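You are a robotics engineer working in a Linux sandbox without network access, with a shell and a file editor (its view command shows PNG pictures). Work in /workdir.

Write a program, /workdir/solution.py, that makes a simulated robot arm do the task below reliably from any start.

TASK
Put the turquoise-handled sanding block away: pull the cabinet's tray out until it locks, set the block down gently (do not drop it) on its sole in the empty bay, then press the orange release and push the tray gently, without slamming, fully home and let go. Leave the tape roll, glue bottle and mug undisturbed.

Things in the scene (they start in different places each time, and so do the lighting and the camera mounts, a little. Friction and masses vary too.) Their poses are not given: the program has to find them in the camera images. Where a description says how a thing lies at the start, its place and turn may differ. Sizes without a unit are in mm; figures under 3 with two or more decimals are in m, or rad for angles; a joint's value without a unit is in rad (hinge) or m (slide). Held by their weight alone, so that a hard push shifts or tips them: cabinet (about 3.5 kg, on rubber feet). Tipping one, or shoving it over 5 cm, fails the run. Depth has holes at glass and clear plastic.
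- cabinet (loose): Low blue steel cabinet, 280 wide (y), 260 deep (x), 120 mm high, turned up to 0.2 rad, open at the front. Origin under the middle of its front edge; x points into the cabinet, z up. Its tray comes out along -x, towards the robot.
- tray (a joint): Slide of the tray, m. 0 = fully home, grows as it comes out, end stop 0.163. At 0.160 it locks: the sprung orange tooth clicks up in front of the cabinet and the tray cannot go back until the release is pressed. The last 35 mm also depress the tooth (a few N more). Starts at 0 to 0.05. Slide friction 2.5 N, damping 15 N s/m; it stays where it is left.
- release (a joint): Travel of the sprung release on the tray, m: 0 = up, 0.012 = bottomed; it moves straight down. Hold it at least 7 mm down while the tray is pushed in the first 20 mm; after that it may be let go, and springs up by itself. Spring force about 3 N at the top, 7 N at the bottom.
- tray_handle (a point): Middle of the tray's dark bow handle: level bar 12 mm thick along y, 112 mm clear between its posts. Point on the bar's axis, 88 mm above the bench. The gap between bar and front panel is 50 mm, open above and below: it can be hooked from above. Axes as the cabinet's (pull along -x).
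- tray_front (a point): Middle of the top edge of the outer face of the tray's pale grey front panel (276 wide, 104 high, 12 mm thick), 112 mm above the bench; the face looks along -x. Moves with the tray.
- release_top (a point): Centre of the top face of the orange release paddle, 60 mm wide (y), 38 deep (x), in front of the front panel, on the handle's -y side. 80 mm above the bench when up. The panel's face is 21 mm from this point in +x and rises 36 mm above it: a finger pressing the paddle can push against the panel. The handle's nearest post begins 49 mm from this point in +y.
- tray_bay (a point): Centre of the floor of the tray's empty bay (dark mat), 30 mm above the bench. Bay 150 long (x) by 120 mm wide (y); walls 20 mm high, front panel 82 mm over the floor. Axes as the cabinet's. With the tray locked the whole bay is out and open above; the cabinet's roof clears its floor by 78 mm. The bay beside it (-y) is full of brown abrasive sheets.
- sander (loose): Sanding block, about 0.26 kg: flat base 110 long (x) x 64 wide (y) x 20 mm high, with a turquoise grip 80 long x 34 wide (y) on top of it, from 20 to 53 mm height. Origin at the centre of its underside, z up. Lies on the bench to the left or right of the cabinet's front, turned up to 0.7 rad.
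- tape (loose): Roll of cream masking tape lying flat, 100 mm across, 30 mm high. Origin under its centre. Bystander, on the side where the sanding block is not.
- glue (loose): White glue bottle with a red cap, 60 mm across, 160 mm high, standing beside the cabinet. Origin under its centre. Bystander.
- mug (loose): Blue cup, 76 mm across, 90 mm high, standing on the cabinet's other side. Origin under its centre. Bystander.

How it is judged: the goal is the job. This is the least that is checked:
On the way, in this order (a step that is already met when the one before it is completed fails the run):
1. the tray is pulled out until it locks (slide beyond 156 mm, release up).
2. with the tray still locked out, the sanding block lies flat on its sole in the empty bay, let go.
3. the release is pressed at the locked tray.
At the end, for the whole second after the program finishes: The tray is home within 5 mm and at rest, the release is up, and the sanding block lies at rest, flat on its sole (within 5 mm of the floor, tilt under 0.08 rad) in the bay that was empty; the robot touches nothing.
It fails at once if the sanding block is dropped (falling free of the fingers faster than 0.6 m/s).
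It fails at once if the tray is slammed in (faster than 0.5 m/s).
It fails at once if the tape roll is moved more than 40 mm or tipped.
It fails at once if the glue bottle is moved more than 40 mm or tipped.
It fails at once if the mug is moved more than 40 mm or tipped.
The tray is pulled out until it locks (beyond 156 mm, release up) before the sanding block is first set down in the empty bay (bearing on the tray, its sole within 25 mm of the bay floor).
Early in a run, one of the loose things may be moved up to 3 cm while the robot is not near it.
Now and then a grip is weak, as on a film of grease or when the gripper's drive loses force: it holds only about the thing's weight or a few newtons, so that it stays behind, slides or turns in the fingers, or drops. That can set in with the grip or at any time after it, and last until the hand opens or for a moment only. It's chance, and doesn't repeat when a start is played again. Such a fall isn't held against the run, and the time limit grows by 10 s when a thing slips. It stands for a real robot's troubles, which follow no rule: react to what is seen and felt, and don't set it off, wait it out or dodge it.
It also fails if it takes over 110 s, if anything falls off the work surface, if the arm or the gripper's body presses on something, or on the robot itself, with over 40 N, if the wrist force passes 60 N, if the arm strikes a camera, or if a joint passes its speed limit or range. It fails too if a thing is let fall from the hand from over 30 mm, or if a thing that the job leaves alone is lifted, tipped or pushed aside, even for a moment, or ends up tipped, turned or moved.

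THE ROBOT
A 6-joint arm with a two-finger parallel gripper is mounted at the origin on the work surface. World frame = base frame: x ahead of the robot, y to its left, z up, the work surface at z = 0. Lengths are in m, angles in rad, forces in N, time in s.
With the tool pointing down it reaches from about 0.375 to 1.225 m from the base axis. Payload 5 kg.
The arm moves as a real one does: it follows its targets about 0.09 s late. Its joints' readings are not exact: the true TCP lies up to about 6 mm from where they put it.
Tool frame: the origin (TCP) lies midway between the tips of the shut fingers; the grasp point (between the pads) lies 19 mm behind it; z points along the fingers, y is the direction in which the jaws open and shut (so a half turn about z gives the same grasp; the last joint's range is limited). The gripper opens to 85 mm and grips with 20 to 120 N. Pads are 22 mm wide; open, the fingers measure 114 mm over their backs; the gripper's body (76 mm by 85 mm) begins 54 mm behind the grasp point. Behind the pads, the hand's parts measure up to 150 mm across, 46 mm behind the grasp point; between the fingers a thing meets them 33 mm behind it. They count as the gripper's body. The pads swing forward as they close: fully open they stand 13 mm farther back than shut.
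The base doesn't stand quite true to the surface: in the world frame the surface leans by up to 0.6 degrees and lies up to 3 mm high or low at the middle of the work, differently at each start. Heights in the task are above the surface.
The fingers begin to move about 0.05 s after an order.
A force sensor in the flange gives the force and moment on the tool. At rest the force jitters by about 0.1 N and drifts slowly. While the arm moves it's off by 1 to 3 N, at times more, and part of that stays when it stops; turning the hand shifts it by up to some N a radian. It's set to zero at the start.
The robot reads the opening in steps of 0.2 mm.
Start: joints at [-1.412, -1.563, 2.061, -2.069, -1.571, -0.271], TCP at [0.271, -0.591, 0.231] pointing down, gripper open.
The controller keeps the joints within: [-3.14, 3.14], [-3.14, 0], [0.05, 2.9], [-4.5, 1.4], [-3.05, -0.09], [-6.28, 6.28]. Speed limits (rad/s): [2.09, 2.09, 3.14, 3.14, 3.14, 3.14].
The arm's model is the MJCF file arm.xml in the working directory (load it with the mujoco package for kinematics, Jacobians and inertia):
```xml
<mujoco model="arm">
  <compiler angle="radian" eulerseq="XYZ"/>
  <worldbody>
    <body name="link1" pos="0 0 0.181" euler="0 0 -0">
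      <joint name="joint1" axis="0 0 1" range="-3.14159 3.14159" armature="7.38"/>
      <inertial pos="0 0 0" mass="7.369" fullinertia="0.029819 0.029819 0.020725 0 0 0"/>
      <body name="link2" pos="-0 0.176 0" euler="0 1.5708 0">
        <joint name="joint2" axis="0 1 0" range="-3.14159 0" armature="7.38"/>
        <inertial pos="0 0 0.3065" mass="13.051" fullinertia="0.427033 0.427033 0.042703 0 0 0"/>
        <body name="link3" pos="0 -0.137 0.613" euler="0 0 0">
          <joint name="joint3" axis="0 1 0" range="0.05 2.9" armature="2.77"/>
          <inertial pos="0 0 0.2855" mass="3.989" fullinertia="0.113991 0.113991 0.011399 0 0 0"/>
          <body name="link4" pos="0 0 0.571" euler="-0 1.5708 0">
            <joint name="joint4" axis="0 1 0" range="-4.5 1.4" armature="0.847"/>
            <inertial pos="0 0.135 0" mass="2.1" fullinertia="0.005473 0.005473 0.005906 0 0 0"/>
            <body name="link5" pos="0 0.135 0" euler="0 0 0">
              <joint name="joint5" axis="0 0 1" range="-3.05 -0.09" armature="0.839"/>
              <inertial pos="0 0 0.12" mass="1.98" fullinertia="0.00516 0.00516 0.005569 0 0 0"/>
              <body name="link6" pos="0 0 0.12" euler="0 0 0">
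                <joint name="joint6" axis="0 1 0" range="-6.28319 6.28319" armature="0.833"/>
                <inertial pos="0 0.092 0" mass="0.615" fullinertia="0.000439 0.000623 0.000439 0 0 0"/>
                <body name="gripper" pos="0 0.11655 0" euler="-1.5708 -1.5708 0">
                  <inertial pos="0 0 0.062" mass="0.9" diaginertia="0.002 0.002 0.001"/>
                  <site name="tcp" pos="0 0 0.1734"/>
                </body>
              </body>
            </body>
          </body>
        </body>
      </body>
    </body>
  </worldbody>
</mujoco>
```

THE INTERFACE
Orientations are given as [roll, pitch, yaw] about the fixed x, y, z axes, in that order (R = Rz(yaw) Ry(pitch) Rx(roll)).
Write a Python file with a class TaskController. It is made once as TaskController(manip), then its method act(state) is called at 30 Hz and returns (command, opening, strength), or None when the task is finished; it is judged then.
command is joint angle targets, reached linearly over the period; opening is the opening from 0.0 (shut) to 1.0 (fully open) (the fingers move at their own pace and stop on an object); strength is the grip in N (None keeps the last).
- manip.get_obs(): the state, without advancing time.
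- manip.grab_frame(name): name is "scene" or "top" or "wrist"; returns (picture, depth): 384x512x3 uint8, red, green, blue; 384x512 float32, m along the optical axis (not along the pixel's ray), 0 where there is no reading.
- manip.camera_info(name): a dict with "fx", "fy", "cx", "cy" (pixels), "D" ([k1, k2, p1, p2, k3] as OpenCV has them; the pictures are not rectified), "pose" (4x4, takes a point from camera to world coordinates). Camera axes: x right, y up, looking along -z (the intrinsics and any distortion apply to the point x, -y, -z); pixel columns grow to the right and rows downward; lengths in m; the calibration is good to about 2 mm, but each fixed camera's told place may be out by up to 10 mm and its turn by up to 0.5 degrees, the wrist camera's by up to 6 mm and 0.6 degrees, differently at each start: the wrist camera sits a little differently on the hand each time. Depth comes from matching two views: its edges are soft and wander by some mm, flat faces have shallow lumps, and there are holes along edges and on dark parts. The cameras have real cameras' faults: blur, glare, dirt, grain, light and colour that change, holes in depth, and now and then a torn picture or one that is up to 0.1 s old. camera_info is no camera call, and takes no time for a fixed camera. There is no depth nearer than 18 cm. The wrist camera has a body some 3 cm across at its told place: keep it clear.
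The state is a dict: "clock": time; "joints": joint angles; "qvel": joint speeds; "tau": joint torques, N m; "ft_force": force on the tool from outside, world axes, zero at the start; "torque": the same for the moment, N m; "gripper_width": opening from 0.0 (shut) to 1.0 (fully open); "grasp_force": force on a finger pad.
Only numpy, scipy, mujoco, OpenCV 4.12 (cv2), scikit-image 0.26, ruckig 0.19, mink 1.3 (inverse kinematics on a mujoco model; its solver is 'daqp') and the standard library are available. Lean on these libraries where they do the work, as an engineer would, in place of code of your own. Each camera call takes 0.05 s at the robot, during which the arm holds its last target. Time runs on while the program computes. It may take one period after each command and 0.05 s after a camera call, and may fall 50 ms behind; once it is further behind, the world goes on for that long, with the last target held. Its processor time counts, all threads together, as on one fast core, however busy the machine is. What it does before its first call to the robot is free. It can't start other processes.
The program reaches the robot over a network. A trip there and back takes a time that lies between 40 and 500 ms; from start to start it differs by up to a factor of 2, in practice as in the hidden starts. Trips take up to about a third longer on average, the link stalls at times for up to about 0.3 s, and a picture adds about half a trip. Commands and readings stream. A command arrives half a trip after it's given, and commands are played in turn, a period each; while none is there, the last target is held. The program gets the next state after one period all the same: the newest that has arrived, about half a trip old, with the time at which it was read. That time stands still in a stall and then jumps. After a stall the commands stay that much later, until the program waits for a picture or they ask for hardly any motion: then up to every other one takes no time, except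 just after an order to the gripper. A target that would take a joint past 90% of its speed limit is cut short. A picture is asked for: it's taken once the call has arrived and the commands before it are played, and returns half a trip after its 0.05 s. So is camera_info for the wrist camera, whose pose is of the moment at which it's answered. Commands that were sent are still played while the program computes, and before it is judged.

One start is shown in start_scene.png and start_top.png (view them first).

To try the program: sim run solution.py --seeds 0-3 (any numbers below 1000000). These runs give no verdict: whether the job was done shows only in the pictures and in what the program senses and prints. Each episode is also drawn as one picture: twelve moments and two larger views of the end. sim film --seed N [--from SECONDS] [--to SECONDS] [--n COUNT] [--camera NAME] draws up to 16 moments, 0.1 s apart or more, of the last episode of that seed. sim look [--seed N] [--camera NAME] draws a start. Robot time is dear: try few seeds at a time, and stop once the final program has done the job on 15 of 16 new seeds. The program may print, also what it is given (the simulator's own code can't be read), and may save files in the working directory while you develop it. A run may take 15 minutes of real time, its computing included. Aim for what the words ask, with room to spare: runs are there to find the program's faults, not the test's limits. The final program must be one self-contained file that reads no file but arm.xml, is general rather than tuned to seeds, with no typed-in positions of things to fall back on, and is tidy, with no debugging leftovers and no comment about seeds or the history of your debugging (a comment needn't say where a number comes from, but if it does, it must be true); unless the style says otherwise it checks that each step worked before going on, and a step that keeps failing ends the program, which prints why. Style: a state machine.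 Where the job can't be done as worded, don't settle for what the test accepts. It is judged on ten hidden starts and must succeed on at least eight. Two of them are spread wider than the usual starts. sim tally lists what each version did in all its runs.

View /workdir/start_scene.png

View /workdir/start_top.png

```bash
cd /workdir; ls -la; sim --help; sim run --help; sim film --help; sim look --help; nproc
```

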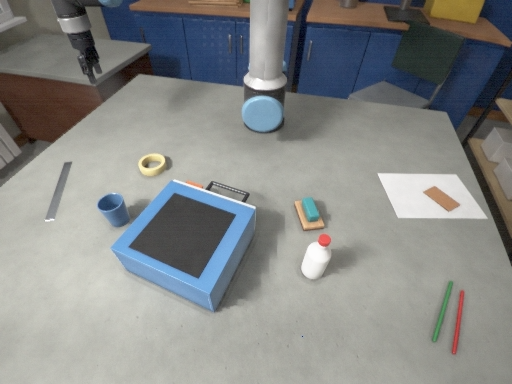

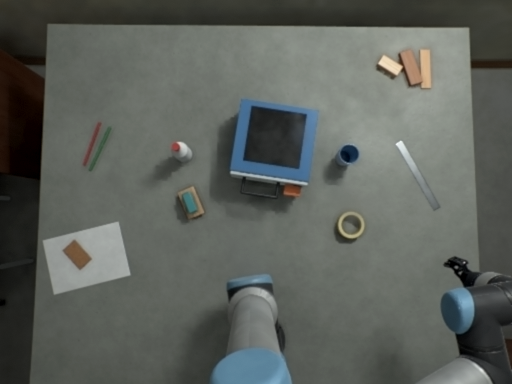

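```text
total 460
drwxr-xr-x  3 agent agent   4096 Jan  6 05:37 .
drwxr-xr-x 23 root  root    4096 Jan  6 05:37 ..
-rw-r--r--  1 agent agent   1916 Jan  1  1970 arm.xml
drwxr-xr-x  2 agent agent   4096 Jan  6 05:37 pics
-rw-r--r--  1 agent agent 260796 Jan  1  1970 start_scene.png
-rw-r--r--  1 agent agent 191259 Jan  1  1970 start_top.png
usage: sim [-h] {run,look,film,tally} ...

positional arguments:
  {run,look,film,tally}

options:
  -h, --help            show this help message and exit
usage: sim run [-h] [--seeds SEEDS] [--film] program

positional arguments:
  program

options:
  -h, --help     show this help message and exit
  --seeds SEEDS
  --film
usage: sim film [-h] [--seed SEED] [--from START] [--to STOP] [--n N]
                [--camera CAMERA]

options:
  -h, --help       show this help message and exit
  --seed SEED
  --from START
  --to STOP
  --n N
  --camera CAMERA
usage: sim look [-h] [--seed SEED] [--camera CAMERA]

options:
  -h, --help       show this help message and exit
  --seed SEED
  --camera CAMERA
4
```

```bash
cd /workdir; ls pics; sim tally; for s in 1 2 3; do sim look --seed $s --camera top; done; sim look --seed 1 --camera wrist; sim look --seed 1; ls pics; python3 -c "import matplotlib; print(matplotlib.__version__)"
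```

```text
no runs yet
picture: /workdir/pics/look_1.png
picture: /workdir/pics/look_2.png
picture: /workdir/pics/look_3.png
picture: /workdir/pics/look_4.png
picture: /workdir/pics/look_5.png
look_1.png
look_2.png
look_3.png
look_4.png
look_5.png
Traceback (most recent call last):
  File "<string>", line 1, in <module>
    import matplotlib; print(matplotlib.__version__)
    ^^^^^^^^^^^^^^^^^
ModuleNotFoundError: No module named 'matplotlib'
```

```bash
cd /workdir; python3 -c "
import cv2,numpy as np
I=[cv2.imread(f'pics/look_{i}.png') for i in range(1,6)]
print([i.shape for i in I])
I=[cv2.resize(i,(640,480)) for i in I]+[np.zeros((480,640,3),np.uint8)]
cv2.imwrite('m.png',np.vstack([np.hstack(I[:3]),np.hstack(I[3:])]))"
```

View /workdir/m.png

```text
[(384, 512, 3), (384, 512, 3), (384, 512, 3), (384, 512, 3), (384, 512, 3)]
```

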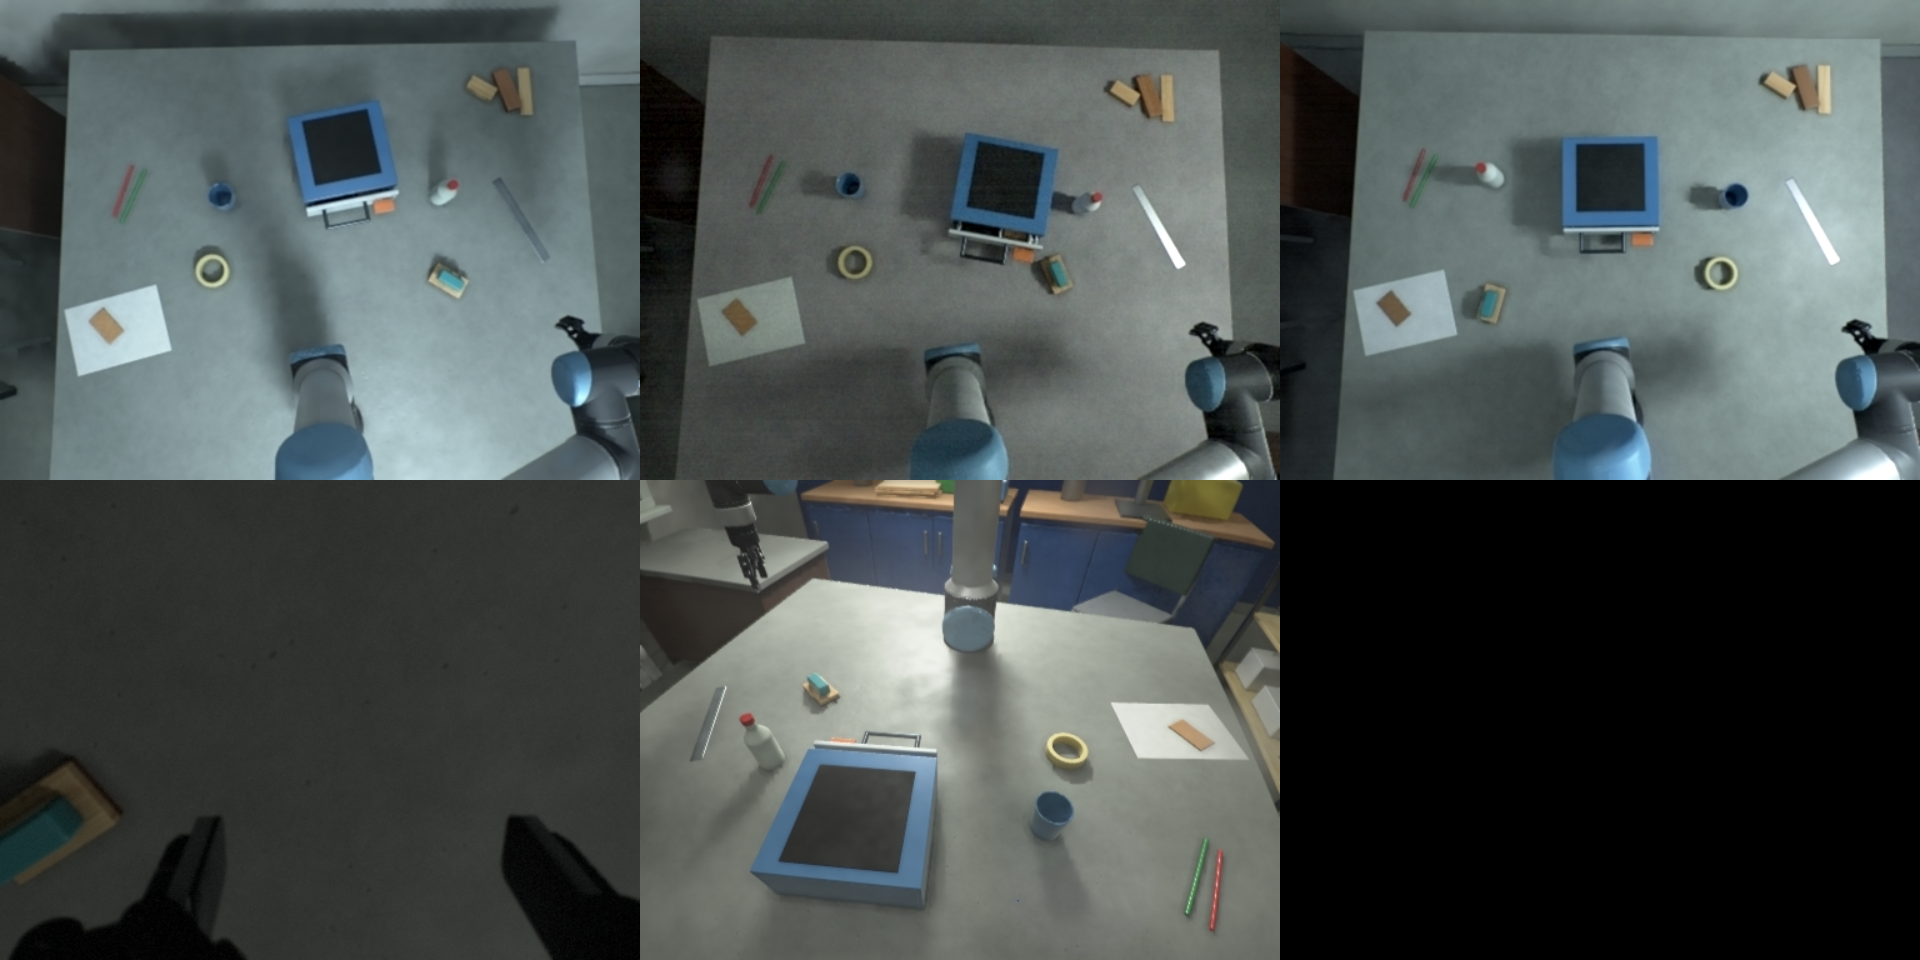

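```bash
cd /workdir; mkdir -p data; cat > probe0.py <<'E'
import numpy as np, pickle, mujoco, time
np.set_printoptions(precision=4,suppress=True)
class TaskController:
    def __init__(s,m): s.m=m
    def act(s,st):
        M=mujoco.MjModel.from_xml_path('arm.xml');D=mujoco.MjData(M);D.qpos[:]=st['joints'];mujoco.mj_kinematics(M,D)
        T=np.eye(4);T[:3,:3]=D.site_xmat[0].reshape(3,3);T[:3,3]=D.site_xpos[0]
        print(st);print(T)
        o={}
        for n in('scene','top','wrist'):
            o[n]=(s.m.grab_frame(n),s.m.camera_info(n));print(n,o[n][1],s.m.get_obs()['clock'])
        print(np.linalg.inv(T)@np.array(o['wrist'][1]['pose']))
        pickle.dump(o,open(f'/workdir/data/p0_{time.time():.3f}.pkl','wb'))
        return None
E
sim run probe0.py --seeds 1-2; ls data
```

```text
seed 1: ran (2.65 s)
  peaks (forces smoothed over 0.04 s; joint_speed as a share of its limit): {'wrist_N': 0.03, 'joint_speed': 0.0}
  printed:
    {'clock': 0.0, 'joints': array([-1.412 , -1.5633,  2.0612, -2.0688, -1.5708, -0.271 ]), 'qvel': array([-0.0004,  0.0006, -0.0026, -0.0002,  0.0041,  0.0028]), 'tau': array([  0.3821, -42.0427, -41.5764,  -4.1707,   0.0601,   0.0453]), 'ft_force': array([0., 0., 0.]), 'torque': array([0.0061, 0.004 , 0.0023]), 'grasp_force': 0.0, 'gripper_width': 1.0011709601873537}
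    [[ 0.4167 -0.9091  0.      0.2708]
     [-0.9091 -0.4167 -0.0001 -0.5909]
     [ 0.0001  0.     -1.      0.2313]
     [ 0.      0.      0.      1.    ]]
    scene {'fx': 259.456, 'fy': 258.392, 'cx': 240.532, 'cy': 197.212, 'D': array([ 0.023, -0.038,  0.   ,  0.   ,  0.   ]), 'pose': array([[-0.2685, -0.6988,  0.663 ,  1.0772],
           [ 0.9632, -0.202 ,  0.1772,  0.1848],
           [ 0.0101,  0.6862,  0.7274,  0.657 ],
           [ 0.    ,  0.    ,  0.    ,  1.    ]])} 0.2583
    top {'fx': 338.62399999999997, 'fy': 338.62399999999997, 'cx': 255.5, 'cy': 191.5, 'D': array([-0.05,  0.06,  0.  ,  0.  ,  0.  ]), 'pose': array([[-0.02  ,  0.9952, -0.0955,  0.4329],
           [-0.9998, -0.0204, -0.0031,  0.0355],
           [-0.005 ,  0.0954,  0.9954,  1.3247],
           [ 0.    ,  0.    ,  0.    ,  1.    ]])} 0.6333
    wrist {'fx': 390.0373333333334, 'fy': 390.0373333333334, 'cx': 245.9213333333333, 'cy': 185.31333333333333, 'D': array([0., 0., 0., 0., 0.]), 'pose': array([[-0.9092,  0.3941,  0.1346,  0.3245],
           [-0.4164, -0.8608, -0.2925, -0.6579],
           [ 0.0006, -0.322 ,  0.9467,  0.3759],
           [ 0.    ,  0.    ,  0.    ,  1.    ]])} 1.25
    [[-0.0003  0.9467  0.3221  0.0833]
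     [ 1.      0.0005 -0.0005 -0.0208]
     [-0.0006  0.3221 -0.9467 -0.1446]
     [ 0.      0.      0.      1.    ]]
seed 2: ran (2.3 s)
  peaks (forces smoothed over 0.04 s; joint_speed as a share of its limit): {'wrist_N': 0.05, 'joint_speed': 0.0}
  printed:
    {'clock': 0.0, 'joints': array([-1.412 , -1.5633,  2.0612, -2.0688, -1.5708, -0.271 ]), 'qvel': array([-0.001 , -0.0015,  0.0019,  0.0015,  0.0019, -0.0024]), 'tau': array([ -0.2903, -41.6532, -41.7319,  -4.1903,  -0.012 ,  -0.035 ]), 'ft_force': array([0., 0., 0.]), 'torque': array([-0.0001,  0.0009,  0.0007]), 'grasp_force': 0.0, 'gripper_width': 1.0011709601873537}
    [[ 0.4167 -0.909  -0.      0.2709]
     [-0.909  -0.4167 -0.0001 -0.5909]
     [ 0.0001  0.     -1.      0.2313]
     [ 0.      0.      0.      1.    ]]
    scene {'fx': 259.456, 'fy': 258.392, 'cx': 240.532, 'cy': 197.212, 'D': array([ 0.023, -0.038,  0.   ,  0.   ,  0.   ]), 'pose': array([[-0.3278, -0.6988,  0.6358,  1.084 ],
           [ 0.9447, -0.238 ,  0.2255,  0.2093],
           [-0.0063,  0.6746,  0.7382,  0.6872],
           [ 0.    ,  0.    ,  0.    ,  1.    ]])} 0.25
    top {'fx': 338.62399999999997, 'fy': 338.62399999999997, 'cx': 255.5, 'cy': 191.5, 'D': array([-0.05,  0.06,  0.  ,  0.  ,  0.  ]), 'pose': array([[ 0.0139,  0.9946, -0.1032,  0.4346],
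           [-0.9998,  0.0155,  0.0152,  0.0406],
           [ 0.0167,  0.1029,  0.9945,  1.3329],
           [ 0.    ,  0.    ,  0.    ,  1.    ]])} 0.5167
    wrist {'fx': 390.0373333333334, 'fy': 390.0373333333334, 'cx': 245.9213333333333, 'cy': 185.31333333333333, 'D': array([0., 0., 0., 0., 0.]), 'pose': array([[-0.9092,  0.3941,  0.1346,  0.3245],
           [-0.4164, -0.8608, -0.2925, -0.658 ],
           [ 0.0006, -0.322 ,  0.9467,  0.3759],
           [ 0.    ,  0.    ,  0.    ,  1.    ]])} 0.9167
    [[-0.0003  0.9467  0.322   0.0833]
     [ 1.      0.0005 -0.0004 -0.0208]
     [-0.0006  0.322  -0.9467 -0.1446]
     [ 0.      0.      0.      1.    ]]
2 run
p0_1799215239.779.pkl
p0_1799215240.080.pkl
```

```bash
cd /workdir; cat > dv.py <<'E'
import cv2,numpy as np,pickle,glob
def cloud(dep,ci):
    K=np.array([[ci['fx'],0,ci['cx']],[0,ci['fy'],ci['cy']],[0,0,1]])
    v,u=np.mgrid[:384,:512];n=cv2.undistortPoints(np.stack([u,v],-1).reshape(-1,1,2).astype(float),K,ci['D']).reshape(384,512,2)
    r=np.dstack([n[...,0],-n[...,1],-np.ones((384,512))])@ci['pose'][:3,:3].T
    return ci['pose'][:3,3]+r*dep[...,None]
def hv(dep,ci):
    z=cloud(dep,ci)[...,2];c=cv2.applyColorMap(np.clip((z+.02)/.16*255,0,255).astype(np.uint8),cv2.COLORMAP_TURBO);c[dep==0]=0;return c
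if __name__=='__main__':
    rows=[]
    for f in sorted(glob.glob('data/p0*')):
        o=pickle.load(open(f,'rb'))
        (im,d),ci=o['top'];z=lambda a:cv2.resize(a[70:262,130:386],(512,384),interpolation=cv2.INTER_NEAREST)
        rows.append(np.hstack([z(im[...,::-1]),z(hv(d,ci)),hv(o['scene'][0][1],o['scene'][1]),hv(o['wrist'][0][1],o['wrist'][1])]))
    cv2.imwrite('m.png',np.vstack(rows))
E
python3 dv.py; for s in $(seq 10 29); do sim look --seed $s --camera top >/dev/null; done; python3 -c "
import cv2,numpy as np
I=[cv2.imread(f'pics/look_{i}.png')[50:300,100:430] for i in range(6,26)]
cv2.imwrite('m2.png',np.vstack([np.hstack(I[k:k+5]) for k in range(0,20,5)]))"; sim tally
```

View /workdir/m.png

View /workdir/m2.png

```text
version 1, probe0.py: 2 runs, on seeds 1-2; peak wrist force 0 N, highest fall 0 mm, largest shift of a thing to be left alone 0 mm
The program as it stands hasn't run.
```

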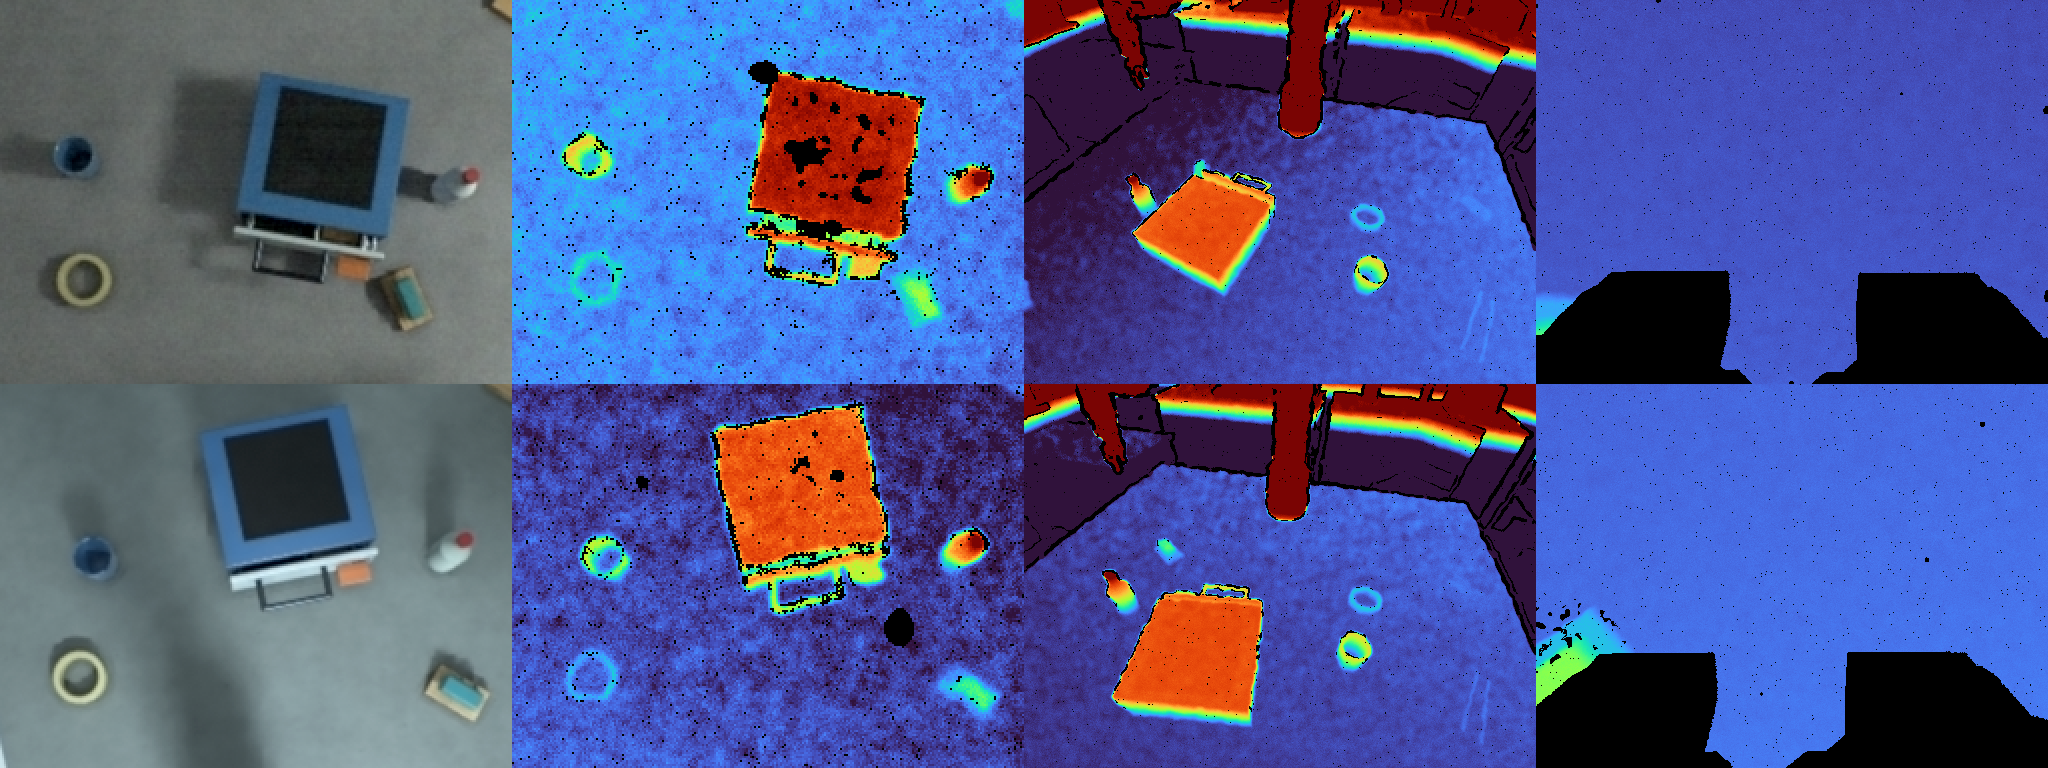

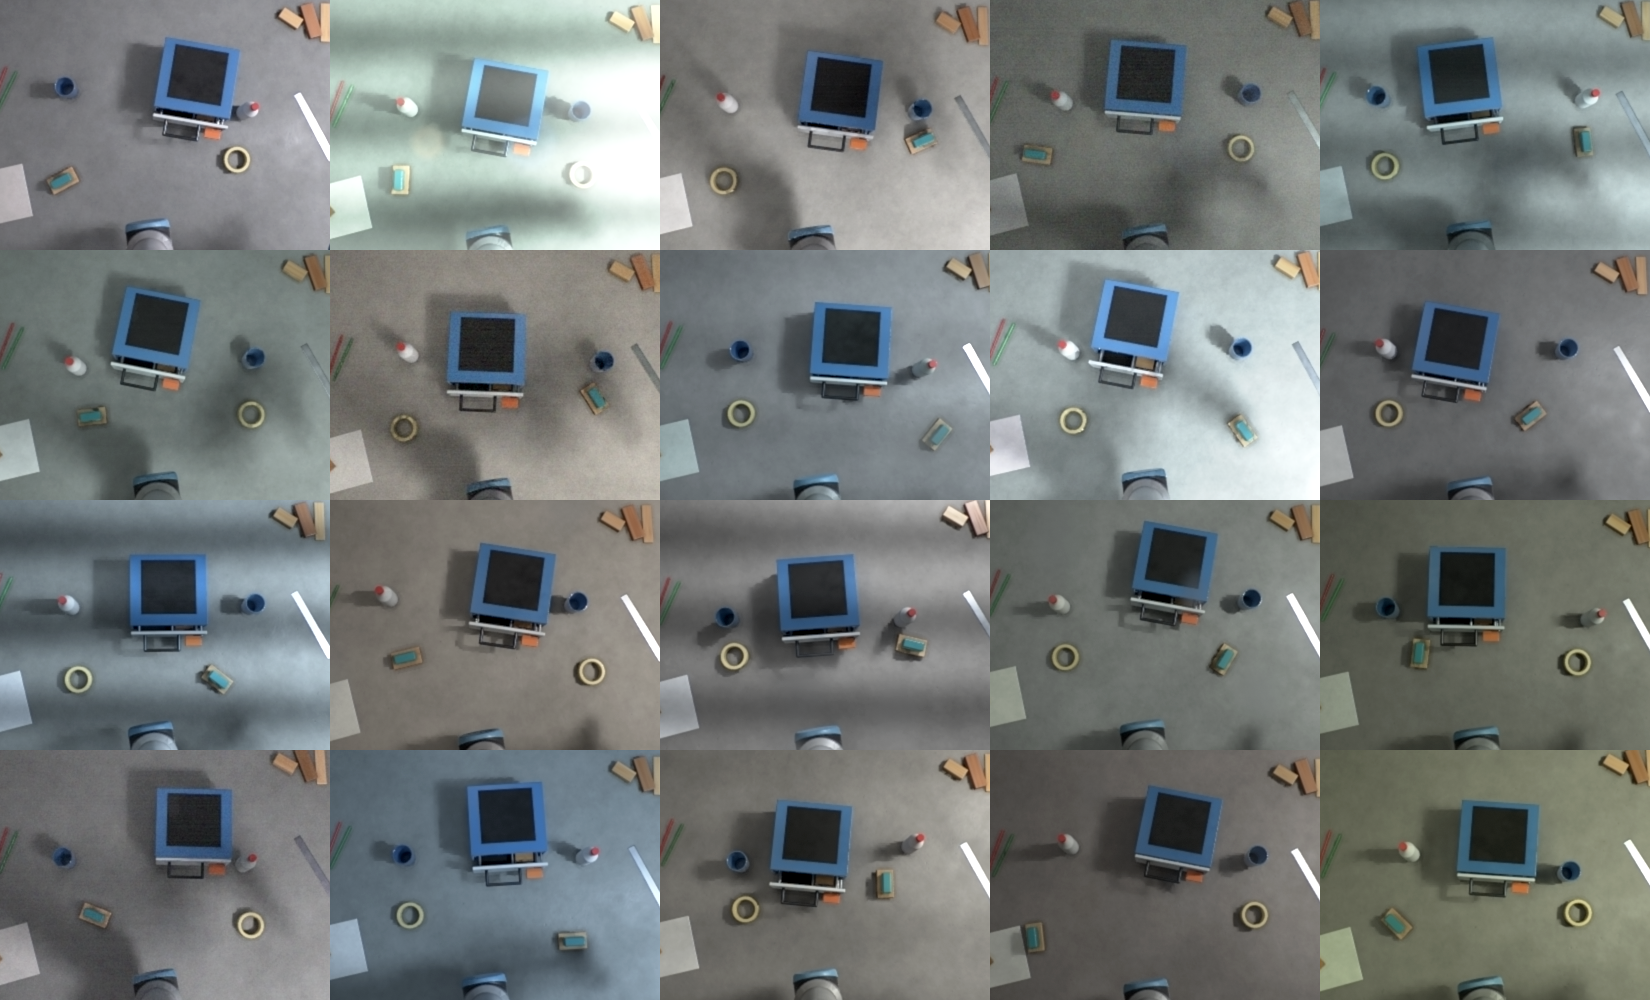

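```bash
cd /workdir; cat > base.py <<'E'
import cv2, mink, mujoco, numpy as np, ruckig
from scipy.spatial.transform import Rotation
DT=1/30
def down(yaw): return Rotation.from_euler('xyz',[np.pi,0,yaw]).as_matrix()
class View:
    def __init__(s,rgb,depth,info):
        s.rgb,s.depth=rgb,depth
        K=np.array([[info['fx'],0,info['cx']],[0,info['fy'],info['cy']],[0,0,1]])
        v,u=np.mgrid[:384,:512];n=cv2.undistortPoints(np.stack([u,v],-1).reshape(-1,1,2).astype(float),K,info['D']).reshape(384,512,2)
        s.rays=np.dstack([n[...,0],-n[...,1],-np.ones((384,512))])@info['pose'][:3,:3].T
        s.eye=info['pose'][:3,3];s.points=s.eye+s.rays*depth[...,None]
        p=s.points[::4,::4][depth[::4,::4]>0];p=p[abs(p[:,2])<.035];A=np.c_[p[:,:2],np.ones(len(p))]
        c=np.array([0,0,np.median(p[:,2])])
        for t in(.012,.008,.005):
            k=abs(A@c-p[:,2])<t;c=np.linalg.lstsq(A[k],p[k,2],rcond=None)[0]
        s.plane=c;s.height=np.where(depth>0,s.points[...,2]-s.points[...,:2]@c[:2]-c[2],np.nan)
class Arm:
    def __init__(s,q):
        s.model=mujoco.MjModel.from_xml_path('arm.xml');s.cfg=mink.Configuration(s.model,np.array(q));s.meas=mink.Configuration(s.model)
        s.task=mink.FrameTask('tcp','site',1.,.3)
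        s.pos,R=s.fk(q);s.yaw=np.arctan2(R[1,0],R[0,0]);s.opening=1.
    def fk(s,q):
        s.meas.update(q);T=s.meas.get_transform_frame_to_world('tcp','site');return T.translation().copy(),T.rotation().as_matrix()
    def cmd(s):
        s.task.set_target(mink.SE3.from_rotation_and_translation(mink.SO3.from_matrix(down(s.yaw)),s.pos))
        for _ in range(2): s.cfg.integrate_inplace(mink.solve_ik(s.cfg,[s.task],1.,'daqp',1e-8),1.)
        return s.cfg.q,s.opening,60
    def move(s,p,yaw,v=.4):
        o=ruckig.Ruckig(4);i=ruckig.InputParameter(4);i.current_position=[*s.pos,s.yaw];i.target_position=[*p,yaw]
        i.max_velocity=[v]*3+[1.5];i.max_acceleration=[.8]*3+[3];i.max_jerk=[4]*3+[15];i.synchronization=ruckig.Synchronization.Phase
        t=ruckig.Trajectory(4);o.calculate(i,t)
        for k in np.arange(DT,t.duration+DT,DT):
            x=t.at_time(min(k,t.duration))[0];s.pos=np.array(x[:3]);s.yaw=x[3];yield s.cmd()
    def hold(s,t):
        for _ in range(int(t/DT)): yield s.cmd()
def coarse(v):
    c=v.rgb.astype(float);m=(abs(v.height-.12)<.015)&(c[...,2]>c[...,0]*1.2)
    n,l,st,_=cv2.connectedComponentsWithStats(cv2.morphologyEx(m.astype(np.uint8),cv2.MORPH_OPEN,np.ones((3,3))))
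    p=v.points[l==1+st[1:,4].argmax()][:,:2]
    ce,sz,a=cv2.minAreaRect(p.astype(np.float32));yaw=(np.radians(a)+np.pi/4)%(np.pi/2)-np.pi/4
    ex=np.array([np.cos(yaw),np.sin(yaw)])
    t=(c[...,1]>c[...,0]*1.3)&(c[...,1]>c[...,2]*.85)&(abs(v.height-.045)<.02)
    n,l,st,_=cv2.connectedComponentsWithStats(t.astype(np.uint8))
    return np.array(ce)-.13*ex,yaw,sz,v.points[l==1+st[1:,4].argmax()].mean(0)
E
cat base.py > probe1.py; cat >> probe1.py <<'E'
import pickle,time
class TaskController:
    def __init__(s,m): s.m=m;s.g=None;s.log=[];s.fr=[]
    def act(s,st):
        s.st=st
        if s.g is None: s.a=Arm(st['joints']);s.g=s.run()
        s.log.append([st['clock'],*s.a.pos,*s.a.fk(st['joints'])[0],*st['ft_force'],st['gripper_width'],st['grasp_force']])
        r=next(s.g,None)
        if r is None: pickle.dump((np.array(s.log),s.fr),open(f'/workdir/data/p1_{s.fr[0][3]["pose"][0,3]:.4f}.pkl','wb'))
        return r
    def look(s,n):
        im,d=s.m.grab_frame(n);ci=s.m.camera_info(n);s.fr.append((n,im,d,ci));return View(im,d,ci)
    def run(s):
        a=s.a;o,yaw,sz,b=coarse(s.look('top'));print(o,yaw,sz,b)
        ex=np.array([np.cos(yaw),np.sin(yaw)]);ey=np.array([-ex[1],ex[0]])
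        yield from a.move([*a.pos[:2],.3],a.yaw)
        yield from a.move([*(o-.06*ex-.02*ey),.3],yaw);yield from a.hold(.7);s.look('wrist')
        a.opening=0;yield from a.hold(1.2);s.look('wrist');a.opening=.65
        yield from a.move([b[0]-.02,b[1],.2],0);yield from a.hold(.7);s.look('wrist')
E
python3 -c "
from base import *
import pickle,glob
for f in glob.glob('data/p0*'):
    o=pickle.load(open(f,'rb'));v=View(*o['top'][0],o['top'][1]);print(coarse(v),v.plane)
a=Arm([-1.412, -1.563, 2.061, -2.069, -1.571, -0.271]);import time;t=time.time();L=list(a.move([.35,0,.07],0));print(len(L),time.time()-t,L[-1],a.fk(L[-1][0]))
" && sim run probe1.py --seeds 2,11,22
```

```text
(array([ 0.68935347, -0.05457657]), np.float64(0.17645073407942624), (0.26620548963546753, 0.2818213701248169), array([ 0.42643859, -0.3568896 ,  0.03660331])) [-0.01081783  0.00692731 -0.00273576]
(array([ 0.60008883, -0.08631513]), np.float64(-0.16504980803182434), (0.2762767970561981, 0.26222965121269226), array([ 0.46786337, -0.27932717,  0.05149578])) [0.00505491 0.00852475 0.00436395]
66 0.02364039421081543 (array([-0.52030398, -1.96699869,  2.71066549, -2.31446865, -1.57079314,
       -0.52030031]), 1.0, 60) (array([3.50000000e-01, 9.69446943e-17, 7.00000000e-02]), array([[ 1.00000000e+00,  1.15019105e-13,  1.78468351e-13],
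       [ 1.15019105e-13, -1.00000000e+00,  4.66959804e-13],
       [ 1.78468351e-13, -4.66959804e-13, -1.00000000e+00]]))
seed 2: ran (9.46 s)
  peaks (forces smoothed over 0.04 s; joint_speed as a share of its limit): {'wrist_N': 1.85, 'joint_speed': 0.42}
  printed:
    [ 0.59994544 -0.08824097] -0.15875049994740564 (0.2752934992313385, 0.2635151743888855) [ 0.46725179 -0.27896296  0.0543659 ]
seed 11: ran (10.5 s)
  peaks (forces smoothed over 0.04 s; joint_speed as a share of its limit): {'wrist_N': 2.46, 'joint_speed': 0.44}
  printed:
    [ 0.5800824  -0.00457299] -0.20658406891853653 (0.28351420164108276, 0.2587275207042694) [0.40957773 0.37824234 0.040698  ]
seed 22: ran (10.47 s, 0.05 s of it while the program computed)
  peaks (forces smoothed over 0.04 s; joint_speed as a share of its limit): {'wrist_N': 5.34, 'joint_speed': 0.44}
  printed:
    [0.59690658 0.02253211] 0.06590332086558981 (0.2656588554382324, 0.2796056568622589) [ 0.53545798 -0.32199216  0.04685228]
seed 2 drawn, picture: /workdir/pics/film_5_2.png
seed 11 drawn, picture: /workdir/pics/film_5_11.png
seed 22 drawn, picture: /workdir/pics/film_5_22.png
3 run
```

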